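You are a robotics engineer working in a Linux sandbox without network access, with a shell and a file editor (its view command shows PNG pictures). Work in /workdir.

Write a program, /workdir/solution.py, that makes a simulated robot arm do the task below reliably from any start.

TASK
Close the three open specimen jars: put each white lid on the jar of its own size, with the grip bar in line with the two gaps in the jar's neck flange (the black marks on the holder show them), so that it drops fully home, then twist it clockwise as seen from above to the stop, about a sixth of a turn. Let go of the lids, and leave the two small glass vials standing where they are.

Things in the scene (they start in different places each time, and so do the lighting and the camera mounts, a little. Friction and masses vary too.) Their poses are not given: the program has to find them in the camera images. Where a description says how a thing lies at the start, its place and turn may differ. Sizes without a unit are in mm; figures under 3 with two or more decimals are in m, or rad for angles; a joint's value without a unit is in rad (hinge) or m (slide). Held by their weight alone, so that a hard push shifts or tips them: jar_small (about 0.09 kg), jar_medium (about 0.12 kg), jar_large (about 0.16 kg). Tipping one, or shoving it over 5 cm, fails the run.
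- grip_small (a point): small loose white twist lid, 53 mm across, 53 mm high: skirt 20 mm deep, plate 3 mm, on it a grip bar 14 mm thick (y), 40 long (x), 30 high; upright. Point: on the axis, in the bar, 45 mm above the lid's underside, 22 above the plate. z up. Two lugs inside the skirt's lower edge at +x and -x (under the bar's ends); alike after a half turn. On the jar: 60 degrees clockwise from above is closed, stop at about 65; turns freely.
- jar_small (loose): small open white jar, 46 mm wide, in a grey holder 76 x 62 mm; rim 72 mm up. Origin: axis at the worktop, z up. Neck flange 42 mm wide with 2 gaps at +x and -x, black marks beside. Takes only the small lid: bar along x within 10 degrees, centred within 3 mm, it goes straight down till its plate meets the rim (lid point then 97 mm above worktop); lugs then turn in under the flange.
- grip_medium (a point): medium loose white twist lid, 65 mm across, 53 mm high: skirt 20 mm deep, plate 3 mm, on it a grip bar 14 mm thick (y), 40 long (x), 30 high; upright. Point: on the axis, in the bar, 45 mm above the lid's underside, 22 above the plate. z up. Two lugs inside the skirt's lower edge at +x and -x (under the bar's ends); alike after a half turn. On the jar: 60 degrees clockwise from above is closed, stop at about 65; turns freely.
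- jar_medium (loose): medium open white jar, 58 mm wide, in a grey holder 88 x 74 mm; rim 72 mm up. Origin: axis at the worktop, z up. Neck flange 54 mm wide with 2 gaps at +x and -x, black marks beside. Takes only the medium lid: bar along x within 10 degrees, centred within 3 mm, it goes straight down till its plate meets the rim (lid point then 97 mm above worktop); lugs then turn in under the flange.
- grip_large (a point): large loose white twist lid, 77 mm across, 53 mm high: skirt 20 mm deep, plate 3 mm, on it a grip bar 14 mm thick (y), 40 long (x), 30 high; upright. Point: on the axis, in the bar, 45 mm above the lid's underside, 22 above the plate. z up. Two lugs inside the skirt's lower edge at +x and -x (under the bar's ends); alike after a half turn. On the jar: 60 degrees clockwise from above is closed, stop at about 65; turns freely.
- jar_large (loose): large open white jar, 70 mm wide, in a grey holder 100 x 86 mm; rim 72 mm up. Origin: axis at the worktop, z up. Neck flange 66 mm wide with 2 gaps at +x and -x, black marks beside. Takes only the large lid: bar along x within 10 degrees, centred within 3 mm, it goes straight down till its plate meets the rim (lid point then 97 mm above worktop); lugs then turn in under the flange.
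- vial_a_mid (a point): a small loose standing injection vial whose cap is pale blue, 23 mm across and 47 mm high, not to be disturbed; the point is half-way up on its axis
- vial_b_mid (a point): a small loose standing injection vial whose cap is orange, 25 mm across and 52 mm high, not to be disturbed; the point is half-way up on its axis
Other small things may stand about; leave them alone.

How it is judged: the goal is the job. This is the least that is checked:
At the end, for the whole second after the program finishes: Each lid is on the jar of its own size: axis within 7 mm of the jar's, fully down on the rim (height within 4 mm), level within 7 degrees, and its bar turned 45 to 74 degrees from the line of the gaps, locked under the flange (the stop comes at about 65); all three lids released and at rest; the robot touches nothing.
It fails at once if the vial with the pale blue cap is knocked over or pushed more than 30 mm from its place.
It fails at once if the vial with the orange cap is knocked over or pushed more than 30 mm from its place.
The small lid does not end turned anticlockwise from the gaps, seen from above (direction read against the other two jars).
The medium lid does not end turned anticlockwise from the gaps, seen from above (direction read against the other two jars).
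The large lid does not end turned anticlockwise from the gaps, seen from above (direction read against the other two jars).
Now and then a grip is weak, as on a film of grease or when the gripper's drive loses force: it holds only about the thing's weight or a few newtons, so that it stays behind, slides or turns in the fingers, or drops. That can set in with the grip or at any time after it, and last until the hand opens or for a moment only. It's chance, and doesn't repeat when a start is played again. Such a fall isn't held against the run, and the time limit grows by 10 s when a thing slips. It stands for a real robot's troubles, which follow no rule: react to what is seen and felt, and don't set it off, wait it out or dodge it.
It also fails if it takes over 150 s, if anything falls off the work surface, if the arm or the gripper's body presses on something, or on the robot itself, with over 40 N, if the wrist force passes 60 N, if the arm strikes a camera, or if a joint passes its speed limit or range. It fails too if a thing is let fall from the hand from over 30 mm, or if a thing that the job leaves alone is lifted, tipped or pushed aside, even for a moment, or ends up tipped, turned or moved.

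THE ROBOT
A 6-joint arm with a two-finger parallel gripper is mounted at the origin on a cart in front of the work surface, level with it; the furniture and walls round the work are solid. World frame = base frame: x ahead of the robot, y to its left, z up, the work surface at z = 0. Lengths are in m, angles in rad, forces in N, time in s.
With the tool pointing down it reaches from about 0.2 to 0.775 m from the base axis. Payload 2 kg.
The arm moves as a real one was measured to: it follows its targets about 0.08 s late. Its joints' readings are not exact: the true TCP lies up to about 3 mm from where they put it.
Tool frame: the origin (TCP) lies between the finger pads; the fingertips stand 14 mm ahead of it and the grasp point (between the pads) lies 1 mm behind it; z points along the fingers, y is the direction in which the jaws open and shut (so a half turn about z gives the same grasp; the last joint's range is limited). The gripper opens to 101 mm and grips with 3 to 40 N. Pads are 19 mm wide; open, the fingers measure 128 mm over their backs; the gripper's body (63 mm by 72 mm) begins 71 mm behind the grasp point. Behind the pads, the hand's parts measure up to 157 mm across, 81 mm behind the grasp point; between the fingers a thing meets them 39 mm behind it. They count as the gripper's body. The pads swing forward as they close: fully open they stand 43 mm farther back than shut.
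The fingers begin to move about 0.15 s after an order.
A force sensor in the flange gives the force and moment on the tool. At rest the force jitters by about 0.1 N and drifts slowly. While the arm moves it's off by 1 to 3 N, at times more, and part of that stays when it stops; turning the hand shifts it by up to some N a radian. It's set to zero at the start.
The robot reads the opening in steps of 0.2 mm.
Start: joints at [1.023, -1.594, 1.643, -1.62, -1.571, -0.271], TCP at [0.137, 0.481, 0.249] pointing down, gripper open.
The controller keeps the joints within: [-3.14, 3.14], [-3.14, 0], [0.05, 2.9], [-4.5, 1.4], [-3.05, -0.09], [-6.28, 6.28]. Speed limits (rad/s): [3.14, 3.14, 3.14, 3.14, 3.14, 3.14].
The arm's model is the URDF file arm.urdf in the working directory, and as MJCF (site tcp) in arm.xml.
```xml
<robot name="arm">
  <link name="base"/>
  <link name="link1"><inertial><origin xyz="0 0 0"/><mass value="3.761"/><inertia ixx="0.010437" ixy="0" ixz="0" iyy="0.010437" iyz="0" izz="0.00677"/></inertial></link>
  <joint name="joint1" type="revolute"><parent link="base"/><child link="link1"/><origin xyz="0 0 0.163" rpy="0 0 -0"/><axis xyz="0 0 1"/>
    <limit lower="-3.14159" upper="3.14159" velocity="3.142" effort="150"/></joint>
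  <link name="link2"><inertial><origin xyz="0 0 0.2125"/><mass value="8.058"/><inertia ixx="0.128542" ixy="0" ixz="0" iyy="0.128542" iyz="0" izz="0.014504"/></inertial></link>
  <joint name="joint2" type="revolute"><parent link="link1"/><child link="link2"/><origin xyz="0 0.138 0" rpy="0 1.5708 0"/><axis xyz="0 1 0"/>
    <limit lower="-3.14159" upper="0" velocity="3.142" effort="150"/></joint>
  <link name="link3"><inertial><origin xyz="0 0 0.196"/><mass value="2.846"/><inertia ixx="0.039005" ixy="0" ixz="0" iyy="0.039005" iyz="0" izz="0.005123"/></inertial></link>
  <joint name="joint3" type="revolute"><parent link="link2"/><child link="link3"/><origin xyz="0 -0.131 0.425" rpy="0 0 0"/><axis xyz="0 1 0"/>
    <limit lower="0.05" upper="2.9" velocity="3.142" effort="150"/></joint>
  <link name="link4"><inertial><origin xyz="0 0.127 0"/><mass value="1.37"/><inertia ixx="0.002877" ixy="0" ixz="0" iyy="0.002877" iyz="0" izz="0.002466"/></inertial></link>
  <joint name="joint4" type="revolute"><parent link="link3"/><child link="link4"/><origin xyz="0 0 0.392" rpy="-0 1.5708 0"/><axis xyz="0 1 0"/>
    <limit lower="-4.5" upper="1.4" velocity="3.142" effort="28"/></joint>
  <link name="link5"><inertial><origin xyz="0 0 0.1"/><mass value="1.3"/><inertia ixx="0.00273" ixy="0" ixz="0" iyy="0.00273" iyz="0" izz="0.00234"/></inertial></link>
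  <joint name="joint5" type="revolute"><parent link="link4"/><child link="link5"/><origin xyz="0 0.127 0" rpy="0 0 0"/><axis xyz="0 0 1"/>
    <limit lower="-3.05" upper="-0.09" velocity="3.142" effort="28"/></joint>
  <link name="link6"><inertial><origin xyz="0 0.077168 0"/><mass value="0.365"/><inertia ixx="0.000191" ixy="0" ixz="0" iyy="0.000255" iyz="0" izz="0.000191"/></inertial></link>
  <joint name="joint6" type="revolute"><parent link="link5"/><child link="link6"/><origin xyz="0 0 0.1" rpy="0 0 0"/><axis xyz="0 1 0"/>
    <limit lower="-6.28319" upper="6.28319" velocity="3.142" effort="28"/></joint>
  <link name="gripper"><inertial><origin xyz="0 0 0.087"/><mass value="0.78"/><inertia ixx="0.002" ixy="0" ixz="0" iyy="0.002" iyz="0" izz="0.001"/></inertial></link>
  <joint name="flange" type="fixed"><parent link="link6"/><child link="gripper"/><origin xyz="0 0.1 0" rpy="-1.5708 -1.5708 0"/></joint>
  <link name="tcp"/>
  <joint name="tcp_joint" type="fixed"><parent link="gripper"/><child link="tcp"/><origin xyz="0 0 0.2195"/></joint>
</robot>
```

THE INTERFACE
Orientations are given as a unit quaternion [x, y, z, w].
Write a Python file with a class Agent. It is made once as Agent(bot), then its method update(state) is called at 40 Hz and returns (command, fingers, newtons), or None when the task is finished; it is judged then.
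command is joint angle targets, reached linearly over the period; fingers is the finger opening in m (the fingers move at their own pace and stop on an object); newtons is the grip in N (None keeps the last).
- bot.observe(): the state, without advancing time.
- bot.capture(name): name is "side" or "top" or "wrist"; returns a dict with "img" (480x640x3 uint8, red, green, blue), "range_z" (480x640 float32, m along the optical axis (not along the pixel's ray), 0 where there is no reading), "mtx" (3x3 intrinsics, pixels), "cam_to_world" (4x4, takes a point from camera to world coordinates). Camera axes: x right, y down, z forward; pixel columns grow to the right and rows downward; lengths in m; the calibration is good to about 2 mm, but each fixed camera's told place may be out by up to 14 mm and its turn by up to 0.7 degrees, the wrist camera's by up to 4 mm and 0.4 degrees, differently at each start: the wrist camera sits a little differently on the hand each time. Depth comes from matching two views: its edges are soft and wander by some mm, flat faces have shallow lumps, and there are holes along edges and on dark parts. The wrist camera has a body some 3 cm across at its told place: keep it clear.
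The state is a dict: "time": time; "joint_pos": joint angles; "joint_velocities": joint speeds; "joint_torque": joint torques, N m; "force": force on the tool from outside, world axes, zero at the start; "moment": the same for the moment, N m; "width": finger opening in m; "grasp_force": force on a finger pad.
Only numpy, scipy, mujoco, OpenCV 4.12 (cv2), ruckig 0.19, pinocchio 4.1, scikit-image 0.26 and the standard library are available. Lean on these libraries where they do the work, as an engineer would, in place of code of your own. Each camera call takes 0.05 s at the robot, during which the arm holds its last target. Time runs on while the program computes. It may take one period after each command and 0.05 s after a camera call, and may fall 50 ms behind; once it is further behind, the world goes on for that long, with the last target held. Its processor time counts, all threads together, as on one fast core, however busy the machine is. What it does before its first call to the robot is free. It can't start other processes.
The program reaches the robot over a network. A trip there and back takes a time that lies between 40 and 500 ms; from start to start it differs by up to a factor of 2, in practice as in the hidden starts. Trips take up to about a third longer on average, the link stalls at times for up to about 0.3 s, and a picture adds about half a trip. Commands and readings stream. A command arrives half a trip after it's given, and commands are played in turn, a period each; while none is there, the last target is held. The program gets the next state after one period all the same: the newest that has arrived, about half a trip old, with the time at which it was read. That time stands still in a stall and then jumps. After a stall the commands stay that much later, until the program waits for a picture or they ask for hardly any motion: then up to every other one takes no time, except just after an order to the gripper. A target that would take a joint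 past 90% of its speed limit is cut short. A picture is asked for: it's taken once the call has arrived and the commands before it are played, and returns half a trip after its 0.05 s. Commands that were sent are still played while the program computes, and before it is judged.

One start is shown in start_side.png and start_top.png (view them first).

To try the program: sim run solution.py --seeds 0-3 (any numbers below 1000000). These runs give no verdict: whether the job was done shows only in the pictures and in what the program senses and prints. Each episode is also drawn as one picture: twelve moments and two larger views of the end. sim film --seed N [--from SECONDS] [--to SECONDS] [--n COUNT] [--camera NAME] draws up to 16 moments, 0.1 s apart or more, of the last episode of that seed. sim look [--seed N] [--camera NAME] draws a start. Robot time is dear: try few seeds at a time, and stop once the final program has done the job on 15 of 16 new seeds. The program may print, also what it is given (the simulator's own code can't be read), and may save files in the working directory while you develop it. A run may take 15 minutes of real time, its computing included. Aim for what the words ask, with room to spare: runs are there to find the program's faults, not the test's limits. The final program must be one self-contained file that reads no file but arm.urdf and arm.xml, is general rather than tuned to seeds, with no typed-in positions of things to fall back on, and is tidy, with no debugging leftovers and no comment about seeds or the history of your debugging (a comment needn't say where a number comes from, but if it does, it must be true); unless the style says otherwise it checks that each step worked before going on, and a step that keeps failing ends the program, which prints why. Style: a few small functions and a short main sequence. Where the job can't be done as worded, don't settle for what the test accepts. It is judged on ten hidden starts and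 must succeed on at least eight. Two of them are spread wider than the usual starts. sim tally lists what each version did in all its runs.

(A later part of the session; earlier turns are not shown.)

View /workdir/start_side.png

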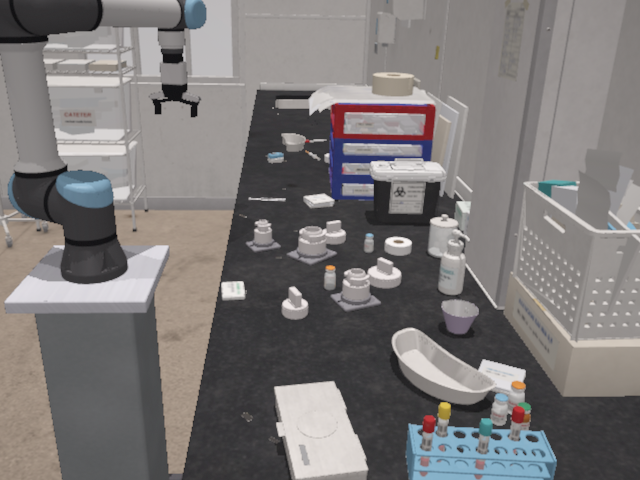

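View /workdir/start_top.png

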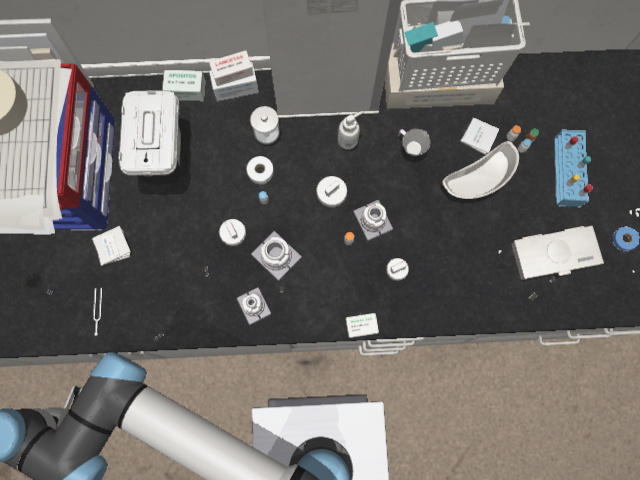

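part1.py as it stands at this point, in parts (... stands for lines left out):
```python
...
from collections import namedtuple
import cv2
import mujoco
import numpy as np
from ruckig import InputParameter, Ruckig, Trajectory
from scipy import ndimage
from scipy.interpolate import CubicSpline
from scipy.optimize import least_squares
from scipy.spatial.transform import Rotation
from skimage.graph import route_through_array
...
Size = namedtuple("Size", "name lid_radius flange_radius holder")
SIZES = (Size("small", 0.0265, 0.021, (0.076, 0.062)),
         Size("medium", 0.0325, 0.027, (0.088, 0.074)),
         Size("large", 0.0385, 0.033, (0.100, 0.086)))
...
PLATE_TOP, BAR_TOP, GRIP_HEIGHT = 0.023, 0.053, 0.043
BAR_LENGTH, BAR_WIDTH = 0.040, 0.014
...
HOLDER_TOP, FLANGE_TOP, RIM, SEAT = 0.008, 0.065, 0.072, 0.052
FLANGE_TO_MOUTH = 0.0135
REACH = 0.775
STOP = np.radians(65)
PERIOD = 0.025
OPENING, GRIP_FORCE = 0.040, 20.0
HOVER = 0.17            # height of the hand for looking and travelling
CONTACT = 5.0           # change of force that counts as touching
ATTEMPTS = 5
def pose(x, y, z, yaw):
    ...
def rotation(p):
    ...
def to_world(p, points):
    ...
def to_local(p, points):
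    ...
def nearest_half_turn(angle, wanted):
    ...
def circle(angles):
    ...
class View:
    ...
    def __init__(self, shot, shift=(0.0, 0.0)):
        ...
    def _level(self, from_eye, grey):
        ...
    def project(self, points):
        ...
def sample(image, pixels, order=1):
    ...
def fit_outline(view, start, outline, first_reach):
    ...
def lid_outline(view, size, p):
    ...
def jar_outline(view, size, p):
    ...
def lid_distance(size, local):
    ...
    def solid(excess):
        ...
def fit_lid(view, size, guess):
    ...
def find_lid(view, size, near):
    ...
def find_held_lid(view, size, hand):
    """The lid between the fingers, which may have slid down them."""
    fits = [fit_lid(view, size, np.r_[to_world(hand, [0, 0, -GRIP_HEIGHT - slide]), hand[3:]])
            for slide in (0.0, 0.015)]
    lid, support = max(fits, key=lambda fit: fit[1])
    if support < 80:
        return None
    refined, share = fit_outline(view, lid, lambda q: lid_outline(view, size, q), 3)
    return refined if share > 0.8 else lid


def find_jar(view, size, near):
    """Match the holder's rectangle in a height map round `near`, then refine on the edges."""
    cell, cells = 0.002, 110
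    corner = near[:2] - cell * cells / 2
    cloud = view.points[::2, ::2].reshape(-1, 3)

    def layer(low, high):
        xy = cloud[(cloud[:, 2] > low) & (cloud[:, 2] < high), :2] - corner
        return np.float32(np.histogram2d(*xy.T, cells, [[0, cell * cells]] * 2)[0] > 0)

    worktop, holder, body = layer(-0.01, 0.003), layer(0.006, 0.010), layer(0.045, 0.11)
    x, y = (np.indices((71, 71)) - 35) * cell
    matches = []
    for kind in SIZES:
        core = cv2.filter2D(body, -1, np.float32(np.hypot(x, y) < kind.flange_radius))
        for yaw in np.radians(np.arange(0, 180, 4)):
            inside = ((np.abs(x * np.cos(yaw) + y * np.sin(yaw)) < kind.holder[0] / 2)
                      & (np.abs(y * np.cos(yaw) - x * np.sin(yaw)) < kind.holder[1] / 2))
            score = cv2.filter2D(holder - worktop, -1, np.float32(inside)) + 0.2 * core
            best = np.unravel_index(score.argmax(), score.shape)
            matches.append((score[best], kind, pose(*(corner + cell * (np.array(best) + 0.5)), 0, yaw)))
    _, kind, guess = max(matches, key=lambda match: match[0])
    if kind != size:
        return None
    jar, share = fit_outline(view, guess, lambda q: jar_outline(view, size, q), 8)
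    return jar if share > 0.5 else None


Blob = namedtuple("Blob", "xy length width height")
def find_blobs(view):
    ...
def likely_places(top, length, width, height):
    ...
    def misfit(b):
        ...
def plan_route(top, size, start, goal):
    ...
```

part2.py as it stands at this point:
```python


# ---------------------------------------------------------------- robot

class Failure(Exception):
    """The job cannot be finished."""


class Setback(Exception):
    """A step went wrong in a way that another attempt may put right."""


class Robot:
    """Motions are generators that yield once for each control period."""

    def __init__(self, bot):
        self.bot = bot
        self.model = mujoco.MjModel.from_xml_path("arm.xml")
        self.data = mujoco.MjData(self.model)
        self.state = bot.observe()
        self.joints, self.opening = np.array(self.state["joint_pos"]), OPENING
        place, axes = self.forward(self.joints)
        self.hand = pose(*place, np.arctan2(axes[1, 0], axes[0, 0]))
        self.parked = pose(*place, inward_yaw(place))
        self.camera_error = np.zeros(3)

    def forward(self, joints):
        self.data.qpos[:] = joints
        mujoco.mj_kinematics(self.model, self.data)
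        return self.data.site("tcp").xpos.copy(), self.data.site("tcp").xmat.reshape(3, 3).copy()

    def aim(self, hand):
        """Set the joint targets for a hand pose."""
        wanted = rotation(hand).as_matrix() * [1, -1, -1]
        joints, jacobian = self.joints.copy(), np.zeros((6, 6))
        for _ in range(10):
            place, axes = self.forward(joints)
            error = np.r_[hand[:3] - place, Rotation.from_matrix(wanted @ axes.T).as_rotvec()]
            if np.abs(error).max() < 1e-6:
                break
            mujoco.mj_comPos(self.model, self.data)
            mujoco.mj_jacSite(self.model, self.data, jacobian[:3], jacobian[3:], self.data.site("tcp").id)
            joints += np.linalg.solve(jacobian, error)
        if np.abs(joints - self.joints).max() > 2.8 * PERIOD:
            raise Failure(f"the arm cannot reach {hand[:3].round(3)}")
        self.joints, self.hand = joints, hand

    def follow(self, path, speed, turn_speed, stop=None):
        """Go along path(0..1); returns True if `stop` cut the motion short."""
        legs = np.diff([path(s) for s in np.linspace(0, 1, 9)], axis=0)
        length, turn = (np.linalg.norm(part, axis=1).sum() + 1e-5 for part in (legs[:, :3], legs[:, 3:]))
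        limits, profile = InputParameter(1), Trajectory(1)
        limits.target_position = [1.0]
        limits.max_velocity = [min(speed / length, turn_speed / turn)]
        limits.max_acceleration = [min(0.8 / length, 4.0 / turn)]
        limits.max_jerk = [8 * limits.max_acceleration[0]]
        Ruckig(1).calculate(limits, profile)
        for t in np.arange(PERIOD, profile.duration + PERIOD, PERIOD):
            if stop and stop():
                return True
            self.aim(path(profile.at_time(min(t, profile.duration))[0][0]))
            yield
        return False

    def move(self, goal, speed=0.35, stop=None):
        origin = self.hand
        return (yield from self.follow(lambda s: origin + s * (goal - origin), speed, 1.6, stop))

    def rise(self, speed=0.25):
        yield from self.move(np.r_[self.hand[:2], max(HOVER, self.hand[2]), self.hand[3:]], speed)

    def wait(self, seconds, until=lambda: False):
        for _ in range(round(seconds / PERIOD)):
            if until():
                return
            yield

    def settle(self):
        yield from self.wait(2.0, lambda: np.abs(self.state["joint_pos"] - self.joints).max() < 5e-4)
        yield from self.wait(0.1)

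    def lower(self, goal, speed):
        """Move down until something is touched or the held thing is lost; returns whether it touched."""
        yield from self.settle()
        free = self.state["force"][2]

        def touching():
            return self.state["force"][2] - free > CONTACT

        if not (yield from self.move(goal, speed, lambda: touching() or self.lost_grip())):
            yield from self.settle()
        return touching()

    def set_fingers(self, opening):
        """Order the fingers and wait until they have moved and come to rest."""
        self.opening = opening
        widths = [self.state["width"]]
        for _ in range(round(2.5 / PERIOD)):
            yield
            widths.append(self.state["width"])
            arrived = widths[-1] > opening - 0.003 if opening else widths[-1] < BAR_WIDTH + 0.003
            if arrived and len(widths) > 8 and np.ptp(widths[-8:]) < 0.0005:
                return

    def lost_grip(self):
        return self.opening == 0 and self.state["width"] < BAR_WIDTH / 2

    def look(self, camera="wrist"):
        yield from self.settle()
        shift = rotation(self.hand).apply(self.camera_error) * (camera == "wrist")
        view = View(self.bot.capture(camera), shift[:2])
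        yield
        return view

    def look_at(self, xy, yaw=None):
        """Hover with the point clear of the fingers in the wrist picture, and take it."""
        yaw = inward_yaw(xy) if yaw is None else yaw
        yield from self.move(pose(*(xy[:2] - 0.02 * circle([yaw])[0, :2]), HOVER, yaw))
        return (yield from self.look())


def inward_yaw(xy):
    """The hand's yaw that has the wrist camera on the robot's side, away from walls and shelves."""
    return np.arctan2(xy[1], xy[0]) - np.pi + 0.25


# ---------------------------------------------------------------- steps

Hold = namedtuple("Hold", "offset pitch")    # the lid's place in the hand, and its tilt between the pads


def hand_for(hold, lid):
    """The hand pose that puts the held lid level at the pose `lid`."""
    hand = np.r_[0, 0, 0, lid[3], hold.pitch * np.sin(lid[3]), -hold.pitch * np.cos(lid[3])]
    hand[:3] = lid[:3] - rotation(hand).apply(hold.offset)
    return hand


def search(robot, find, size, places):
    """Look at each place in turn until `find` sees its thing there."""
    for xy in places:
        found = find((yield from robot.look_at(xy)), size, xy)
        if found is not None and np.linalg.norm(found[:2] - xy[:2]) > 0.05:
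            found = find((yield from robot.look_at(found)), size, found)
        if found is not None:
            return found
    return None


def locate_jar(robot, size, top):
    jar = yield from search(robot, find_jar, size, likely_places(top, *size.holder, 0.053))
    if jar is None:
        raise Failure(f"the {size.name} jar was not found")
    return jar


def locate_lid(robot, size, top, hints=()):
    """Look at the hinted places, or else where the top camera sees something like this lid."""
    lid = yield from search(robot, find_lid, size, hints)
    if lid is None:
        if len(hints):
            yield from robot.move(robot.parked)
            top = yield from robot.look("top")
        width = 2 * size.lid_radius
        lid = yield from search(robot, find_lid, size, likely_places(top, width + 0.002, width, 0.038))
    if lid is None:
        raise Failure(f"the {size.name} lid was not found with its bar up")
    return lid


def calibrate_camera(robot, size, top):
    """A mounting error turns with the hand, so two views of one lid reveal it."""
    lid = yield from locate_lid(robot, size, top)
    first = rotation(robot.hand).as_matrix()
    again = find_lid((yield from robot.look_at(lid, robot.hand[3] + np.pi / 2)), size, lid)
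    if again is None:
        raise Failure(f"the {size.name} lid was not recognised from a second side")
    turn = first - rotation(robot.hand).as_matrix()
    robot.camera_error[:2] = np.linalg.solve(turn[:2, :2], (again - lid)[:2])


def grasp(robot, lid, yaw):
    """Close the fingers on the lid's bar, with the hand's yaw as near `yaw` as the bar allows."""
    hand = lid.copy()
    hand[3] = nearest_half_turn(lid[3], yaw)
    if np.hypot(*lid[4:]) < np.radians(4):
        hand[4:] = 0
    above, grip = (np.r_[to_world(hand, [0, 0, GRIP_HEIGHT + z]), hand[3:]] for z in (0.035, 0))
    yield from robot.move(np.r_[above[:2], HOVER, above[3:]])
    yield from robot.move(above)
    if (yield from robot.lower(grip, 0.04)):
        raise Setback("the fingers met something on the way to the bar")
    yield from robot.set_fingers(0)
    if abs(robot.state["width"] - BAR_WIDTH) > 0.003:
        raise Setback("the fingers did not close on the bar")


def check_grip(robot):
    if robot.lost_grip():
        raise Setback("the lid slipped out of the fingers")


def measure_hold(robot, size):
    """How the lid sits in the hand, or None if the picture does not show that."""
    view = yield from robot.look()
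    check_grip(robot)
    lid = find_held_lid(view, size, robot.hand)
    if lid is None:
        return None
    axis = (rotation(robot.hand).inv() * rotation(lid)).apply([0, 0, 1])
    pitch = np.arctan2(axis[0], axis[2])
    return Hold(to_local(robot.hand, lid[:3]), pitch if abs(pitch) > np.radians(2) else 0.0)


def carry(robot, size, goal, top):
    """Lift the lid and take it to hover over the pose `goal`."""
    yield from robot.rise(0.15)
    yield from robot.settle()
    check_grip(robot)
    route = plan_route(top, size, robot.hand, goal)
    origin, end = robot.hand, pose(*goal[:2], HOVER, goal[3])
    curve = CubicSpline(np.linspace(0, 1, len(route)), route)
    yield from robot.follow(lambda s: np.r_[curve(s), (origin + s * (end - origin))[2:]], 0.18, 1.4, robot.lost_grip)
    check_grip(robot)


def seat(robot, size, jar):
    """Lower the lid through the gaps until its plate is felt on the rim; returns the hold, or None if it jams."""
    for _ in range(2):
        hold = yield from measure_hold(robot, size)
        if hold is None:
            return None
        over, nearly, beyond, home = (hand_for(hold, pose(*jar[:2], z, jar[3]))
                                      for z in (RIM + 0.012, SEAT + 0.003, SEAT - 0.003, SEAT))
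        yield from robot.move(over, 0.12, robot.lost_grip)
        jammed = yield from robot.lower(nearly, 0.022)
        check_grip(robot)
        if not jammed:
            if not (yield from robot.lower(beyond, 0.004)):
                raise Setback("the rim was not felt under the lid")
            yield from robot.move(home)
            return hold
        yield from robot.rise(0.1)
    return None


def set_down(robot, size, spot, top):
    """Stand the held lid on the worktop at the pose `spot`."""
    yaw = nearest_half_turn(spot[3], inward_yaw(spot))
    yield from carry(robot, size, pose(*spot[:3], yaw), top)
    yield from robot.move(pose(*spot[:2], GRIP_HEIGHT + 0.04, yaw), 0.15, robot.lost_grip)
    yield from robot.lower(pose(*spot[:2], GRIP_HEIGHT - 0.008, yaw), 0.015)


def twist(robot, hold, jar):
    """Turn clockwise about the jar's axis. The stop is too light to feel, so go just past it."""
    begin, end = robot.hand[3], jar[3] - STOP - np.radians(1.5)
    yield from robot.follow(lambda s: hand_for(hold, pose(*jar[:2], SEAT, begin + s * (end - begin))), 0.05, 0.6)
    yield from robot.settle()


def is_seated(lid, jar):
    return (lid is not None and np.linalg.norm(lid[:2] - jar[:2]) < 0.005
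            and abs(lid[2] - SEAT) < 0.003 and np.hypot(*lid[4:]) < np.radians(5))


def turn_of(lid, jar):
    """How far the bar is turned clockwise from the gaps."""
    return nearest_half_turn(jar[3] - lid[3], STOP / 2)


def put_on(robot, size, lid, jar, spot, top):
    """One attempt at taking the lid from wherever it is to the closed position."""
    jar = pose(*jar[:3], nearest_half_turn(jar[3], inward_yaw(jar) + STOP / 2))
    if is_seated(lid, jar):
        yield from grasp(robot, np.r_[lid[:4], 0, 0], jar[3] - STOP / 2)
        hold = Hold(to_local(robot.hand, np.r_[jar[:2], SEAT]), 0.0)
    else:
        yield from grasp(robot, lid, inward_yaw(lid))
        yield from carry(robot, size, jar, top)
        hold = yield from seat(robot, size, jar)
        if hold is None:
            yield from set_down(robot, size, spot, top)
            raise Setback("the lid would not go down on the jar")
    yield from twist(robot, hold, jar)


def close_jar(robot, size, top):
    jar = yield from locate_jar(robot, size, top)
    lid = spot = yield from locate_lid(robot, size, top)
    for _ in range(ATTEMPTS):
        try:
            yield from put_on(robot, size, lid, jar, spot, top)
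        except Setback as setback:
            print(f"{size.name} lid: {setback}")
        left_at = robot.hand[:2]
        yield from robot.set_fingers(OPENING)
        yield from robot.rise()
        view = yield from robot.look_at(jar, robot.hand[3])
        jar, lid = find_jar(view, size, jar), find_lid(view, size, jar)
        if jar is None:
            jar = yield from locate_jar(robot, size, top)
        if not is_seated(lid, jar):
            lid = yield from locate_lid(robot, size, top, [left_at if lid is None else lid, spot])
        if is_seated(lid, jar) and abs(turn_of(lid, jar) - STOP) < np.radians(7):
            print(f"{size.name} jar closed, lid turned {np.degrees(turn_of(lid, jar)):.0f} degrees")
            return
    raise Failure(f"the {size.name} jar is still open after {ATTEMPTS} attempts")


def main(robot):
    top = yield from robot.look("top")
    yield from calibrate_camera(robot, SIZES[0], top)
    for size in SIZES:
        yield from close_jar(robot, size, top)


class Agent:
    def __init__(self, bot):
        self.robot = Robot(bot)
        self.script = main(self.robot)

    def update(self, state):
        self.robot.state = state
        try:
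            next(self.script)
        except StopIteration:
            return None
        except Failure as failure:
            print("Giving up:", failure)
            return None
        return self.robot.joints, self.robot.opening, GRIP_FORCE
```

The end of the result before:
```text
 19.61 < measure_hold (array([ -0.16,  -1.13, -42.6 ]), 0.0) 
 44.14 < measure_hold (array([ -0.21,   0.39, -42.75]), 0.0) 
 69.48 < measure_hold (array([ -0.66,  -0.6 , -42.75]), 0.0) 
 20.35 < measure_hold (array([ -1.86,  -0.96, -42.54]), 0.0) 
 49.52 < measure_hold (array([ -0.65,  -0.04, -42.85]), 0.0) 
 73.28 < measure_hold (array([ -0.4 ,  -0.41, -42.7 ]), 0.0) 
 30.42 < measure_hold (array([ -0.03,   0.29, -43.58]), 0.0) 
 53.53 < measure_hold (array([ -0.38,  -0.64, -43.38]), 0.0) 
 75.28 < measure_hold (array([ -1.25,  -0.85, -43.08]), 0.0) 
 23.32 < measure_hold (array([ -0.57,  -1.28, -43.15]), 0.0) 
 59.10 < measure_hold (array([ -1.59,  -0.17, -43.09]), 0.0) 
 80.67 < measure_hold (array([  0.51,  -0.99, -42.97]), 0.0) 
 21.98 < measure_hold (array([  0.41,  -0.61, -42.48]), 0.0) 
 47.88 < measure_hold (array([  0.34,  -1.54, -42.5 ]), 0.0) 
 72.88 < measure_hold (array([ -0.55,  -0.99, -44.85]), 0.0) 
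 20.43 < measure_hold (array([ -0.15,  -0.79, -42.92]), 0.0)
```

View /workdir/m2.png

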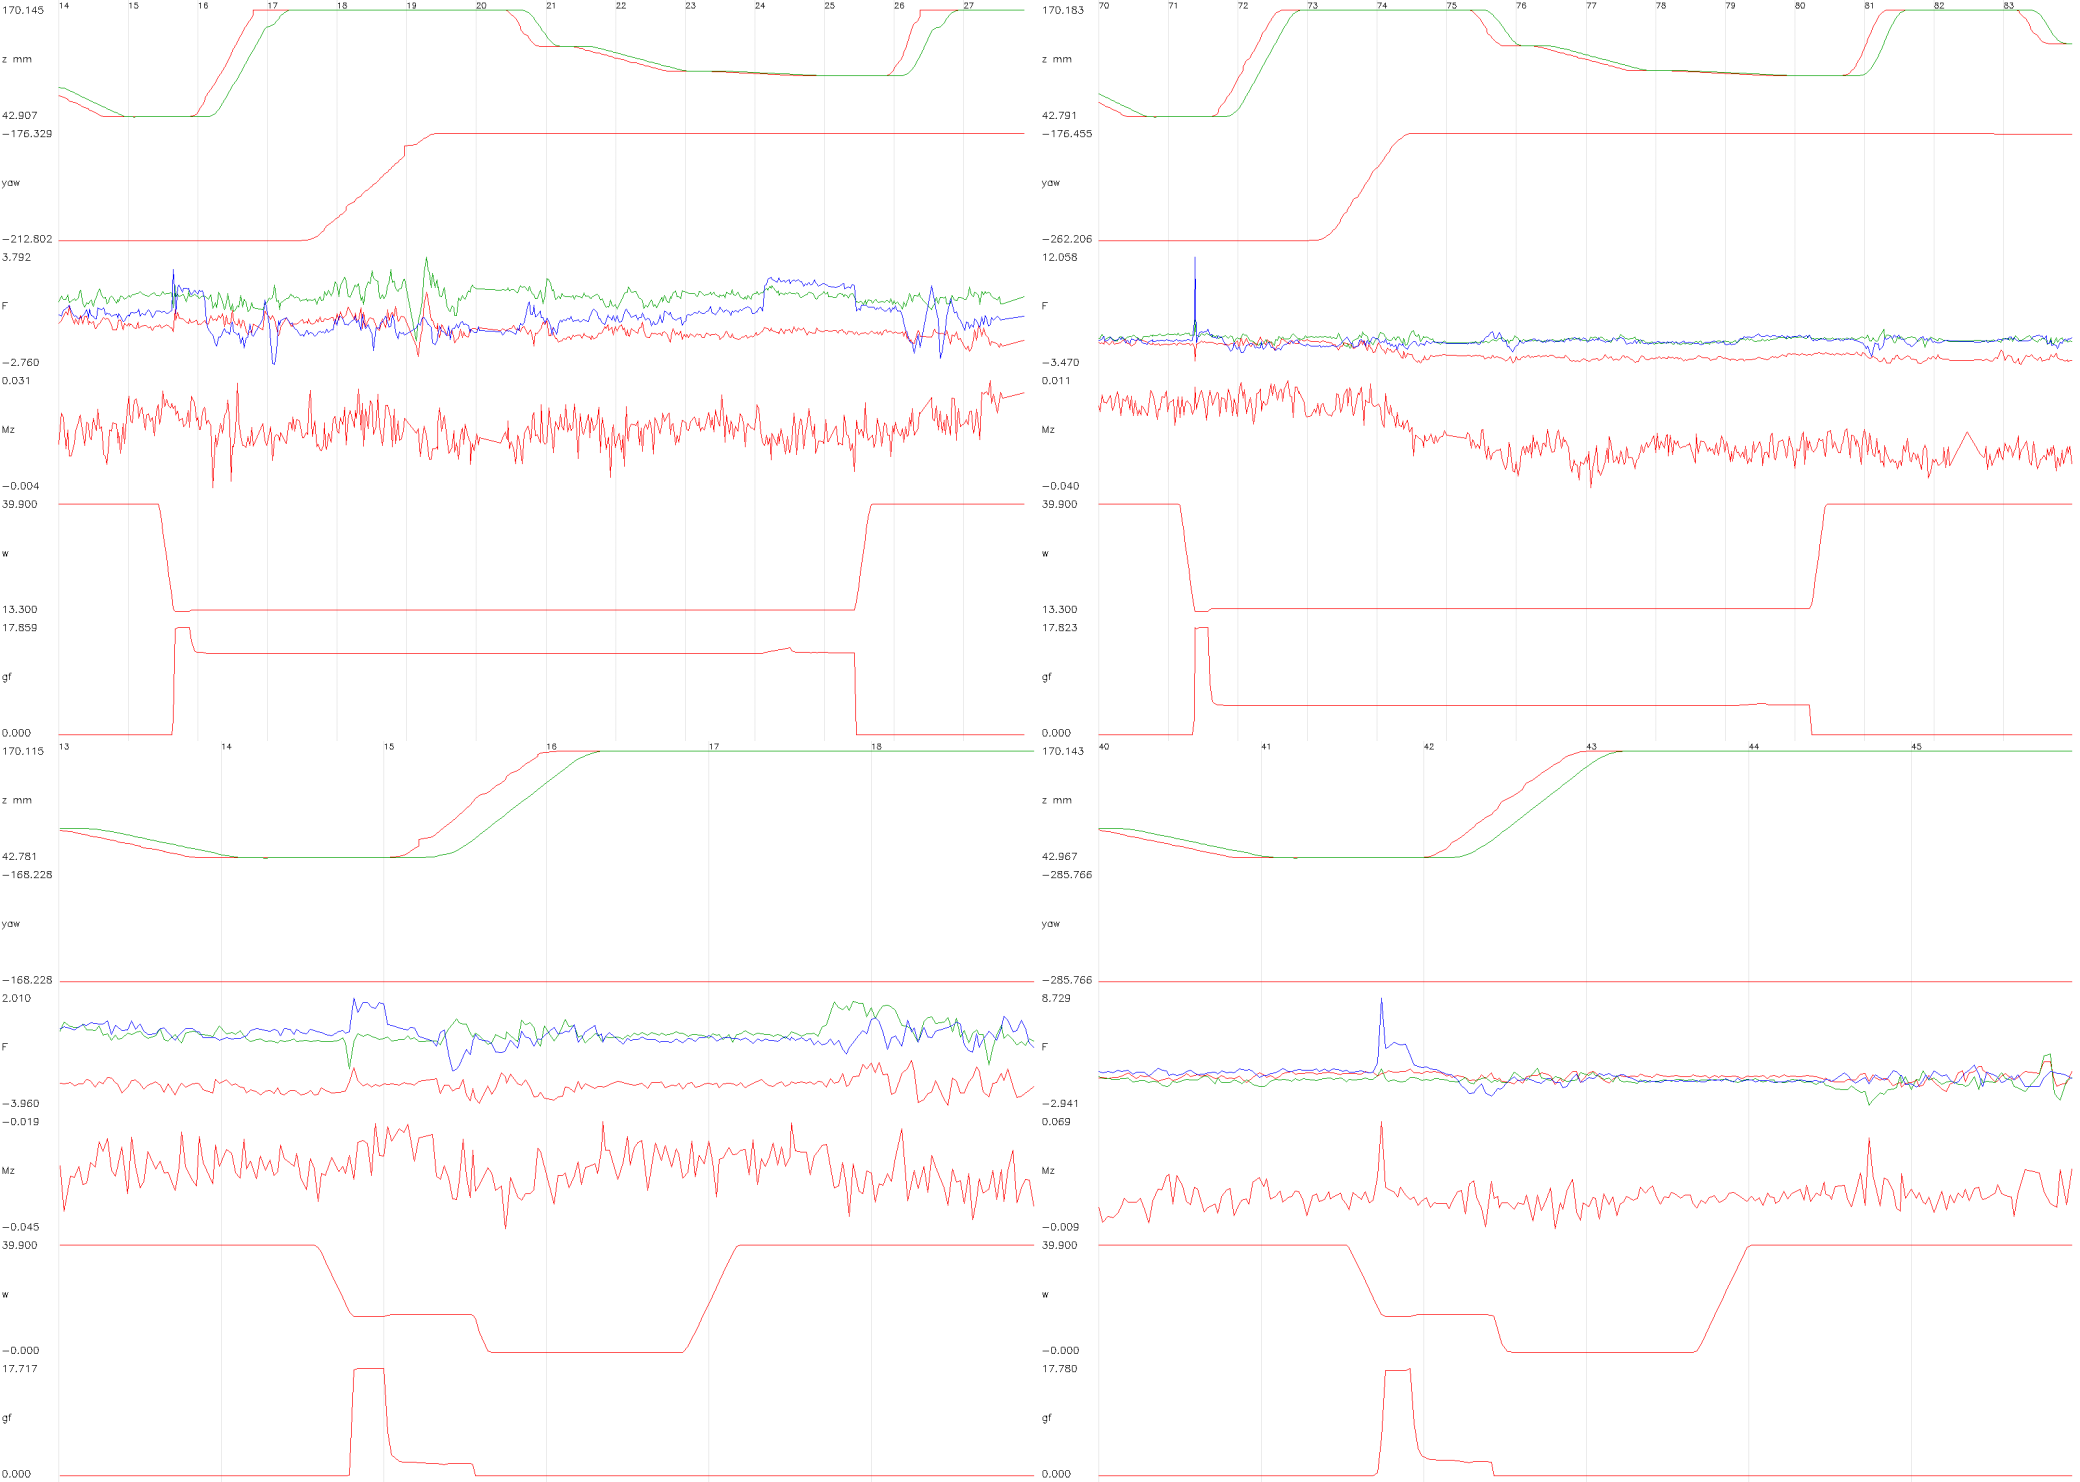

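```bash
cd /workdir; python3 - <<'E'
s=open('part1.py').read()
s=s.replace('''    x, y = (np.indices((71, 71)) - 35) * cell
''','''    x, y = (np.indices((71, 71)) - 35) * cell
    nearby = np.hypot(*(np.indices(body.shape) + 0.5 - cells / 2)) * cell < 0.05
''').replace("score = cv2.filter2D(holder - worktop, -1, np.float32(inside)) + 0.2 * core","score = (cv2.filter2D(holder - worktop, -1, np.float32(inside)) + 0.2 * core) * nearby")
open('part1.py','w').write(s)
E
cat > t3.py <<'E'
import pickle,glob,re
exec(open('part1.py').read()+open('part2.py').read())
np.set_printoptions(precision=2,suppress=True,linewidth=170)
for f in sorted(glob.glob('d/r_*.pkl')):
    L=pickle.load(open(f,'rb'));k=-1
    for e in L['ev']:
        if '> close_jar' in e:k+=1
        m=re.search(r'find_held_lid shot (\d+)',e)
        if m:
            c=L['shots'][int(m[1])];h=c['p'];v=View(c,rotation(h).apply(c['ce'])[:2]);s=SIZES[k]
            l,n=fit_lid(v,s,np.r_[to_world(h,[0,0,-GRIP_HEIGHT]),h[3:]])
            r,sh=fit_outline(v,l,lambda q:lid_outline(v,s,q),3)
            print(f[4:8],k,n,to_local(h,l[:3])*1e3,to_local(h,r[:3])*1e3,round(sh,2),l[4:]*57.3)
E
python3 t3.py
cat > t4.py <<'E'
import pickle,glob,re,sys
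src=open('part1.py').read().replace("    if kind != size:\n","    print('   ',[round(max(m[0] for m in matches if m[1]==k)) for k in SIZES],end=' ')\n    if kind != size:\n").replace("    return jar if share","    print(round(share,2),end=' ')\n    return jar if share")
exec(src+open('part2.py').read())
for f in sorted(glob.glob('d/r_*.pkl')):
    L=pickle.load(open(f,'rb'));k=-1
    for e in L['ev']:
        if '> close_jar' in e:k+=1
        m=re.search(r'find_jar shot (\d+)',e)
        if m:
            c=L['shots'][int(m[1])];h=c['p'];v=View(c,rotation(h).apply(c['ce'])[:2]);s=SIZES[k]
            r=find_jar(v,s,to_world(h,[.02,0,0]));print(f[4:8],k,m[1],r is not None)
E
python3 t4.py
```

```text
0c66 0 451 [ -0.16  -1.13 -42.6 ] [  0.58  -1.49 -42.6 ] 0.63 [0.85 0.01]
0c66 1 927 [ -0.21   0.39 -42.75] [  0.64  -0.03 -42.75] 0.68 [-0.25  0.19]
0c66 2 1609 [ -0.66  -0.6  -42.75] [ -0.    -1.09 -42.75] 0.65 [ 0.  -0.2]
3852 0 423 [ -1.86  -0.96 -42.54] [ -0.97  -0.78 -42.54] 0.68 [ 0.22 -0.43]
3852 1 925 [ -0.65  -0.04 -42.85] [  0.47  -0.07 -42.85] 0.72 [-0.21  0.01]
3852 2 1533 [ -0.4   -0.41 -42.7 ] [  0.79  -0.76 -42.7 ] 0.66 [ 0.   -0.22]
98f3 0 455 [ -0.01   0.29 -43.59] [  0.43   0.22 -43.59] 0.71 [-0.39  0.32]
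98f3 1 944 [ -0.38  -0.64 -43.38] [  0.72  -0.61 -43.38] 0.66 [-0.05  0.23]
98f3 2 1532 [ -1.25  -0.85 -43.08] [ -0.11  -0.9  -43.08] 0.68 [ 0.06 -0.16]
d3fd 0 439 [ -0.57  -1.28 -43.15] [  0.62  -1.18 -43.15] 0.66 [0.43 0.25]
d3fd 1 918 [ -1.59  -0.17 -43.09] [ -0.33  -0.29 -43.09] 0.7 [ 0.08 -0.52]
d3fd 2 1591 [  0.51  -0.99 -42.97] [  1.79  -1.38 -42.97] 0.71 [ 0.25 -0.  ]
e674 0 469 [  0.41  -0.61 -42.48] [  1.42  -0.45 -42.48] 0.66 [-0.43  0.22]
e674 1 963 [  0.34  -1.54 -42.5 ] [  1.34  -1.13 -42.5 ] 0.64 [-0.04  0.03]
e674 2 1534 [ -0.55  -0.99 -44.85] [  0.64  -0.78 -44.85] 0.69 [ 0.19 -0.57]
e9b5 0 490 [ -0.15  -0.79 -42.92] [  0.78  -0.74 -42.92] 0.67 [-0.06  0.27]
    [382, 76, 0] 0.91 0c66 0 3 True
    [362, 256, 0] 0.95 0c66 0 6 True
    [329, 193, 0] 0.82 0c66 0 7 True
    [368, 590, 288] 0.89 0c66 1 8 True
    [332, 455, 360] 0.74 0c66 1 11 True
    [390, 477, 585] 0.86 0c66 2 12 True
    [321, 427, 567] 0.68 0c66 2 15 True
    [395, 80, 0] 0.9 3852 0 3 True
    [339, 234, 0] 0.89 3852 0 6 True
    [347, 239, 0] 0.93 3852 0 7 True
    [358, 573, 271] 0.96 3852 1 8 True
    [336, 460, 354] 0.75 3852 1 11 True
    [382, 463, 610] 0.92 3852 2 12 True
    [324, 426, 568] 0.67 3852 2 15 True
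    [404, 122, 0] 0.83 98f3 0 3 True
    [438, 128, 0] 0.96 98f3 0 5 True
    [365, 268, 0] 0.96 98f3 0 8 True
    [387, 519, 195] 0.89 98f3 1 9 True
    [319, 434, 313] 0.78 98f3 1 12 True
    [378, 470, 571] 0.93 98f3 2 13 True
    [404, 472, 559] 0.62 98f3 2 16 True
    [300, 410, 555] 0.7 98f3 2 17 True
    [410, 104, 0] 0.91 d3fd 0 3 True
    [355, 218, 0] 0.98 d3fd 0 6 True
    [410, 569, 234] 0.84 d3fd 1 7 True
    [373, 509, 103] 0.94 d3fd 1 9 True
    [323, 450, 311] 0.78 d3fd 1 12 True
    [388, 478, 632] 0.89 d3fd 2 13 True
    [319, 412, 559] 0.69 d3fd 2 16 True
    [414, 148, 0] 0.97 e674 0 3 True
    [359, 262, 0] 0.93 e674 0 6 True
    [383, 465, 131] 0.96 e674 1 7 True
    [319, 449, 309] 0.79 e674 1 10 True
    [389, 471, 625] 0.9 e674 2 11 True
    [314, 415, 570] 0.69 e674 2 14 True
    [390, 58, 0] 0.9 e9b5 0 3 True
    [350, 242, 0] 0.99 e9b5 0 6 True
    [314, 169, 0] 0.92 e9b5 0 7 True
    [381, 491, 160] e9b5 0 8 False
    [0, 0, 0] 0.0 e9b5 0 9 False
    [0, 0, 0] 0.0 e9b5 0 10 False
```

```bash
cd /workdir; python3 - <<'E'
s=open('part1.py').read()
s=s.replace("refined if share > 0.8 else lid","refined if share > 0.5 else lid").replace("return jar if share > 0.5","return jar if share > 0.4")
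open('part1.py','w').write(s)
s=open('part2.py').read()
s=s.replace('''    def rise(self, speed=0.25):
        yield from self.move(np.r_[self.hand[:2], max(HOVER, self.hand[2]), self.hand[3:]], speed)
''','''    def rise(self, speed=0.25, stop=None):
        return (yield from self.move(np.r_[self.hand[:2], max(HOVER, self.hand[2]), self.hand[3:]], speed, stop))
''')
s=s.replace('''    def look(self''','''    def weak_grip(self):
        return self.state["grasp_force"] < GRIP_FORCE / 3

    def look(self''')
s=s.replace('''def carry(robot, size, goal, top):
    """Lift the lid and take it to hover over the pose `goal`."""
    yield from robot.rise(0.15)
    yield from robot.settle()
    check_grip(robot)
''','''def lift(robot):
    """Raise the lid; if the pad force fades on the way, stand it back where it was."""
    grip = robot.hand
    if (yield from robot.rise(0.12, robot.weak_grip)):
        yield from robot.lower(grip, 0.04)
        raise Setback("the grip was too weak to lift the lid")


def carry(robot, size, goal, top):
    """Take the lifted lid to hover over the pose `goal`."""
''')
s=s.replace('''        yield from carry(robot, size, jar, top)
''','''        yield from lift(robot)
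        yield from carry(robot, size, jar, top)
''')
open('part2.py','w').write(s)
E
cat > drop.py <<'E'

# ---- induced drops: the fingers open briefly during each lid's first carry
_B=Agent; _rng=np.random.default_rng(); _D={'n':None,'done':set()}
_carry=carry
def carry(robot,size,goal,top):
    g=_carry(robot,size,goal,top)
    if size.name in _D['done']:
        return (yield from g)
    _D['done'].add(size.name)
    d0=np.linalg.norm(robot.hand[:2]-goal[:2]); d=_rng.choice([_rng.uniform(.08,max(d0,.09)),_rng.uniform(.03,.07),_rng.uniform(0.001,.03)]); fired=False
    for _ in g:
        if not fired and np.linalg.norm(robot.hand[:2]-goal[:2])<d: _D['n']=0; fired=True; print('DROP',size.name,round(d,3),round(robot.state['time'],1))
        yield
class Agent(_B):
    def update(s,st):
        r=_B.update(s,st)
        if r is not None and _D['n'] is not None:
            _D['n']+=1
            if _D['n']<9: return r[0],0.018,r[2]
        return r
_cj=close_jar
def close_jar(robot,size,top):
    try: yield from _cj(robot,size,top)
    except Failure as e: print('FAILED',e)
E
mv d/r_* old; cat part1.py part2.py hook.py drop.py > devdrop.py; time sim run devdrop.py --seeds 8-11
```

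```text
seed 8: ran (94.73 s, 1.19 s of it while the program computed)
  peaks (forces smoothed over 0.04 s; joint_speed as a share of its limit): {'wrist_N': 9.83, 'joint_speed': 0.7}
  printed:
    DROP small 0.28 18.7
    small lid: the lid slipped out of the fingers
    FAILED the small lid was not found with its bar up
    DROP medium 0.188 47.0
    medium lid: the lid slipped out of the fingers
    medium jar closed, lid turned 63 degrees
    DROP large 0.034 81.5
    large lid: the lid slipped out of the fingers
    large jar closed, lid turned 62 degrees
    d/r_aa25c4b9.pkl
seed 9: stopped at 45.56 s: the force at the wrist passed 60 N (45.56 s, 0.65 s of it while the program computed)
  peaks (forces smoothed over 0.04 s; joint_speed as a share of its limit): {'wrist_N': 61.3, 'joint_speed': 0.52}
  printed:
    DROP small 0.007 17.8
    small lid: the lid slipped out of the fingers
    small lid: the fingers met something on the way to the bar
    small lid: the fingers met something on the way to the bar
seed 10: ran (93.73 s, 1.49 s of it while the program computed)
  peaks (forces smoothed over 0.04 s; joint_speed as a share of its limit): {'wrist_N': 11.36, 'joint_speed': 0.51}
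  printed:
    DROP small 0.023 18.9
    small lid: the lid slipped out of the fingers
    small jar closed, lid turned 62 degrees
    DROP medium 0.096 40.3
    medium lid: the lid slipped out of the fingers
    FAILED the medium lid was not found with its bar up
    DROP large 0.22 70.8
    large lid: the lid slipped out of the fingers
    large jar closed, lid turned 65 degrees
    d/r_3c35696c.pkl
seed 11: stopped at 160.01 s: out of time (160.01 s, 1.91 s of it while the program computed)
  peaks (forces smoothed over 0.04 s; joint_speed as a share of its limit): {'wrist_N': 26.07, 'joint_speed': 0.51}
  printed:
    DROP small 0.048 21.8
    small lid: the lid slipped out of the fingers
    small lid: the lid would not go down on the jar
    small lid: the fingers did not close on the bar
    small lid: the fingers did not close on the bar
    small lid: the fingers did not close on the bar
    FAILED the small jar is still open after 5 attempts
    DROP medium 0.327 131.1
    medium lid: the lid slipped out of the fingers
    medium jar closed, lid turned 65 degrees
seed 8 drawn, picture: /workdir/pics/film_14_8.png
seed 9 drawn, picture: /workdir/pics/film_14_9.png
seed 10 drawn, picture: /workdir/pics/film_14_10.png
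seed 11 drawn, picture: /workdir/pics/film_14_11.png
4 run

real	3m24.483s
user	0m0.029s
sys	0m0.017s
```

```bash
cd /workdir; sim film --seed 8 --from 18.6 --to 25 --n 12 --camera wrist; sim film --seed 9 --from 17.8 --to 45.5 --n 16 --camera wrist; sim film --seed 10 --from 40.2 --to 46 --n 12 --camera wrist; sim film --seed 11 --from 21.8 --to 70 --n 16 --camera wrist; ls -t pics | head -4
```

```text
picture: /workdir/pics/part_0_8.png
picture: /workdir/pics/part_1_9.png
picture: /workdir/pics/part_2_10.png
picture: /workdir/pics/part_3_11.png
part_3_11.png
part_2_10.png
part_1_9.png
part_0_8.png
```

View /workdir/pics/part_0_8.png

View /workdir/pics/part_1_9.png

View /workdir/pics/part_2_10.png

View /workdir/pics/part_3_11.png

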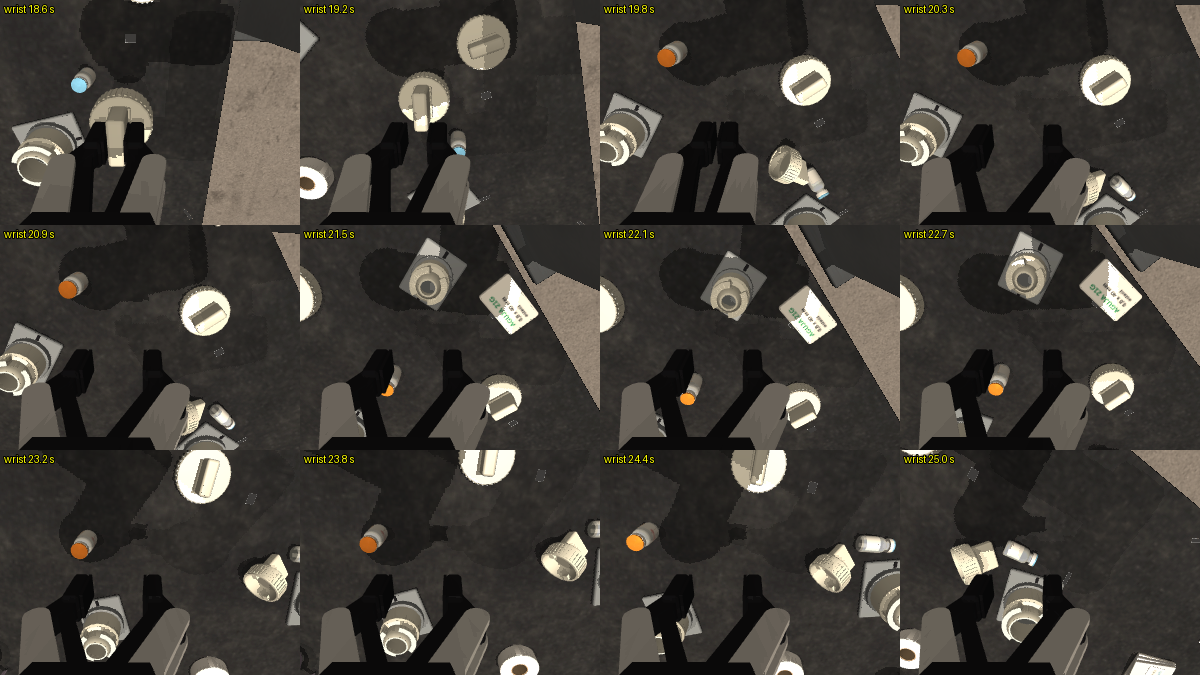

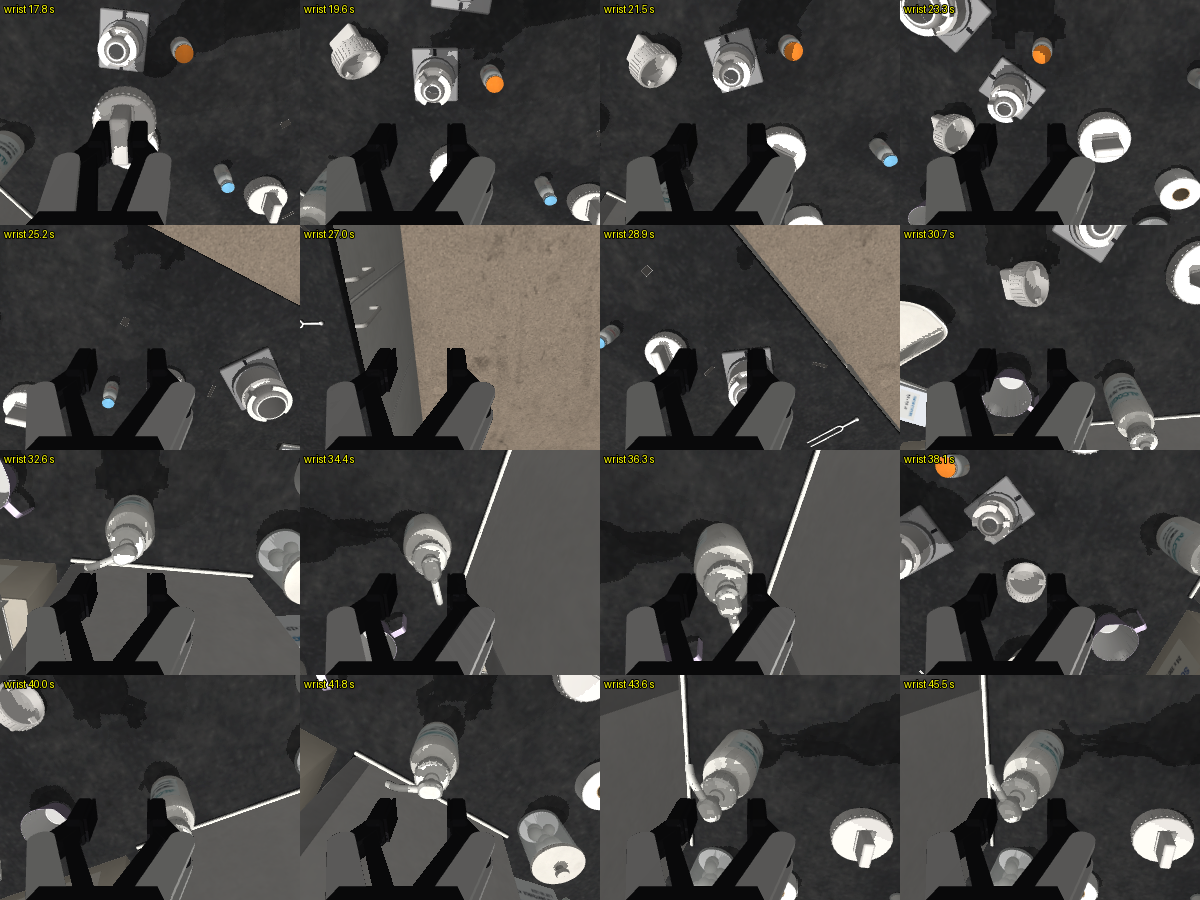

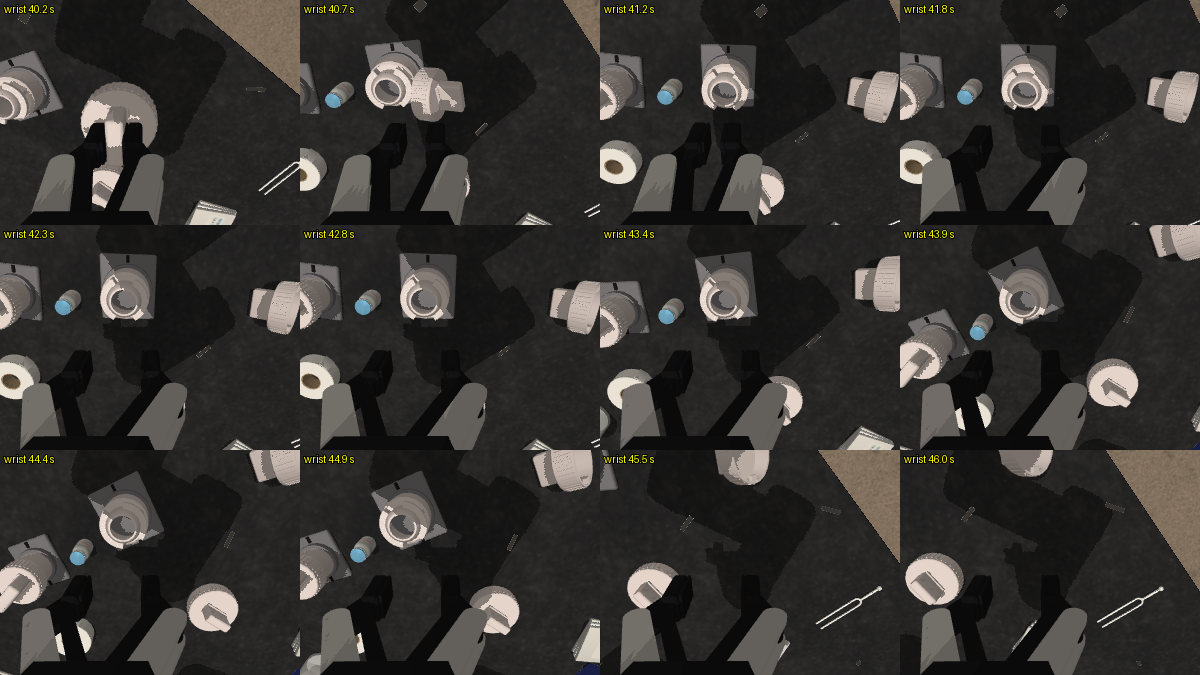

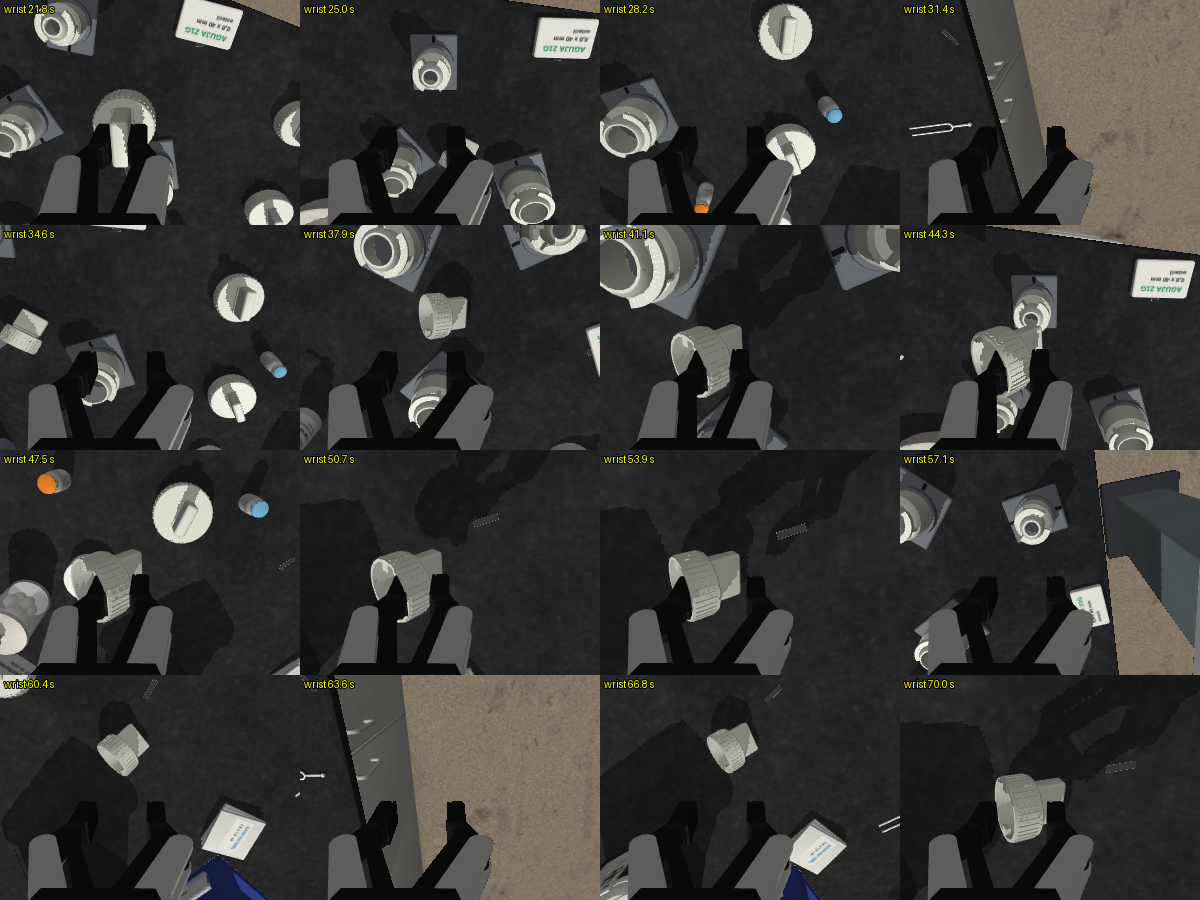

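```bash
cd /workdir; cat > weak.py <<'E'
import pickle,glob,sys,numpy as np
for f in sorted(sum((glob.glob(a) for a in sys.argv[1:]),[])):
    L=np.array(pickle.load(open(f,'rb'))['log']);t,w,g=L[:,0],L[:,16],L[:,17]
    held=(w<.0155)&(w>.011);e=np.flatnonzero(np.diff(np.r_[0,held,0])).reshape(-1,2);n=0
    for a,b in e:
        if t[b-1]-t[a]<.2:continue
        n+=1;k=np.flatnonzero(g[a+3:b-2]<16.5)
        if len(k):i=a+3+k[0];print(f[-12:-8],'grip at %.1f lasts %.1f; weak after %.2f for %.2f min %.1f med %.1f z %.0f'%(t[a],t[b-1]-t[a],t[i]-t[a],len(k)*.025,g[a+3:b-2].min(),np.median(g[a+3:b-2][k]),L[i,9]*1e3))
    print(f[-12:-8],n,'grips')
E
python3 weak.py 'old/*.pkl' 'd/r*.pkl'; grep -v edge old/r_0c666574.txt | sed -n 10,30p
```

```text
3c35 5 grips
aa25 grip at 87.7 lasts 3.3; weak after 0.33 for 2.98 min 5.2 med 5.3 z 95
aa25 5 grips
0c66 3 grips
3852 grip at 15.7 lasts 9.8; weak after 0.26 for 9.20 min 13.5 med 13.5 z 43
3852 grip at 31.5 lasts 3.1; weak after 1.54 for 1.55 min 3.7 med 3.7 z 95
3852 4 grips
6243 3 grips
98f3 grip at 14.8 lasts 0.8; weak after 0.23 for 0.53 min 1.8 med 2.0 z 43
98f3 grip at 71.4 lasts 8.9; weak after 0.22 for 8.38 min 4.8 med 4.8 z 43
98f3 5 grips
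d3fd grip at 41.7 lasts 0.7; weak after 0.20 for 0.48 min 2.1 med 2.5 z 43
d3fd 4 grips
e674 grip at 68.1 lasts 13.6; weak after 1.67 for 0.10 min 3.7 med 4.7 z 170
e674 3 grips
e9b5 1 grips
 15.33 > carry
 18.97 < carry None 
 18.97 > seat
 18.97 > measure_hold
 19.61    find_held_lid shot 5 [ 594.29  273.66  127.4  -169.42    0.85    0.01]
 19.61 < measure_hold (array([ -0.16,  -1.13, -42.6 ]), 0.0) 
 23.61 < seat (array([ -0.16,  -1.13, -42.6 ]), 0.0) 
 23.61 > twist
 26.22 < twist None 
 28.74    find_jar shot 6 None
 28.74    find_lid shot 6 [594.06 273.8   52.23 122.38   0.41  -0.11]
 31.14    find_jar shot 7 [594.01 272.51   0.     7.41   0.     0.  ]
 31.14 < close_jar None 
 31.14 > close_jar
 33.79    find_jar shot 8 [ 682.45 -185.09    0.     55.45    0.      0.  ]
 35.66    find_lid shot 9 [ 485.75 -104.03    0.04   58.69    0.24    0.25]
 35.66 > grasp
 40.21 < grasp None 
 40.21 > carry
 43.52 < carry None 
 43.52 > seat
```

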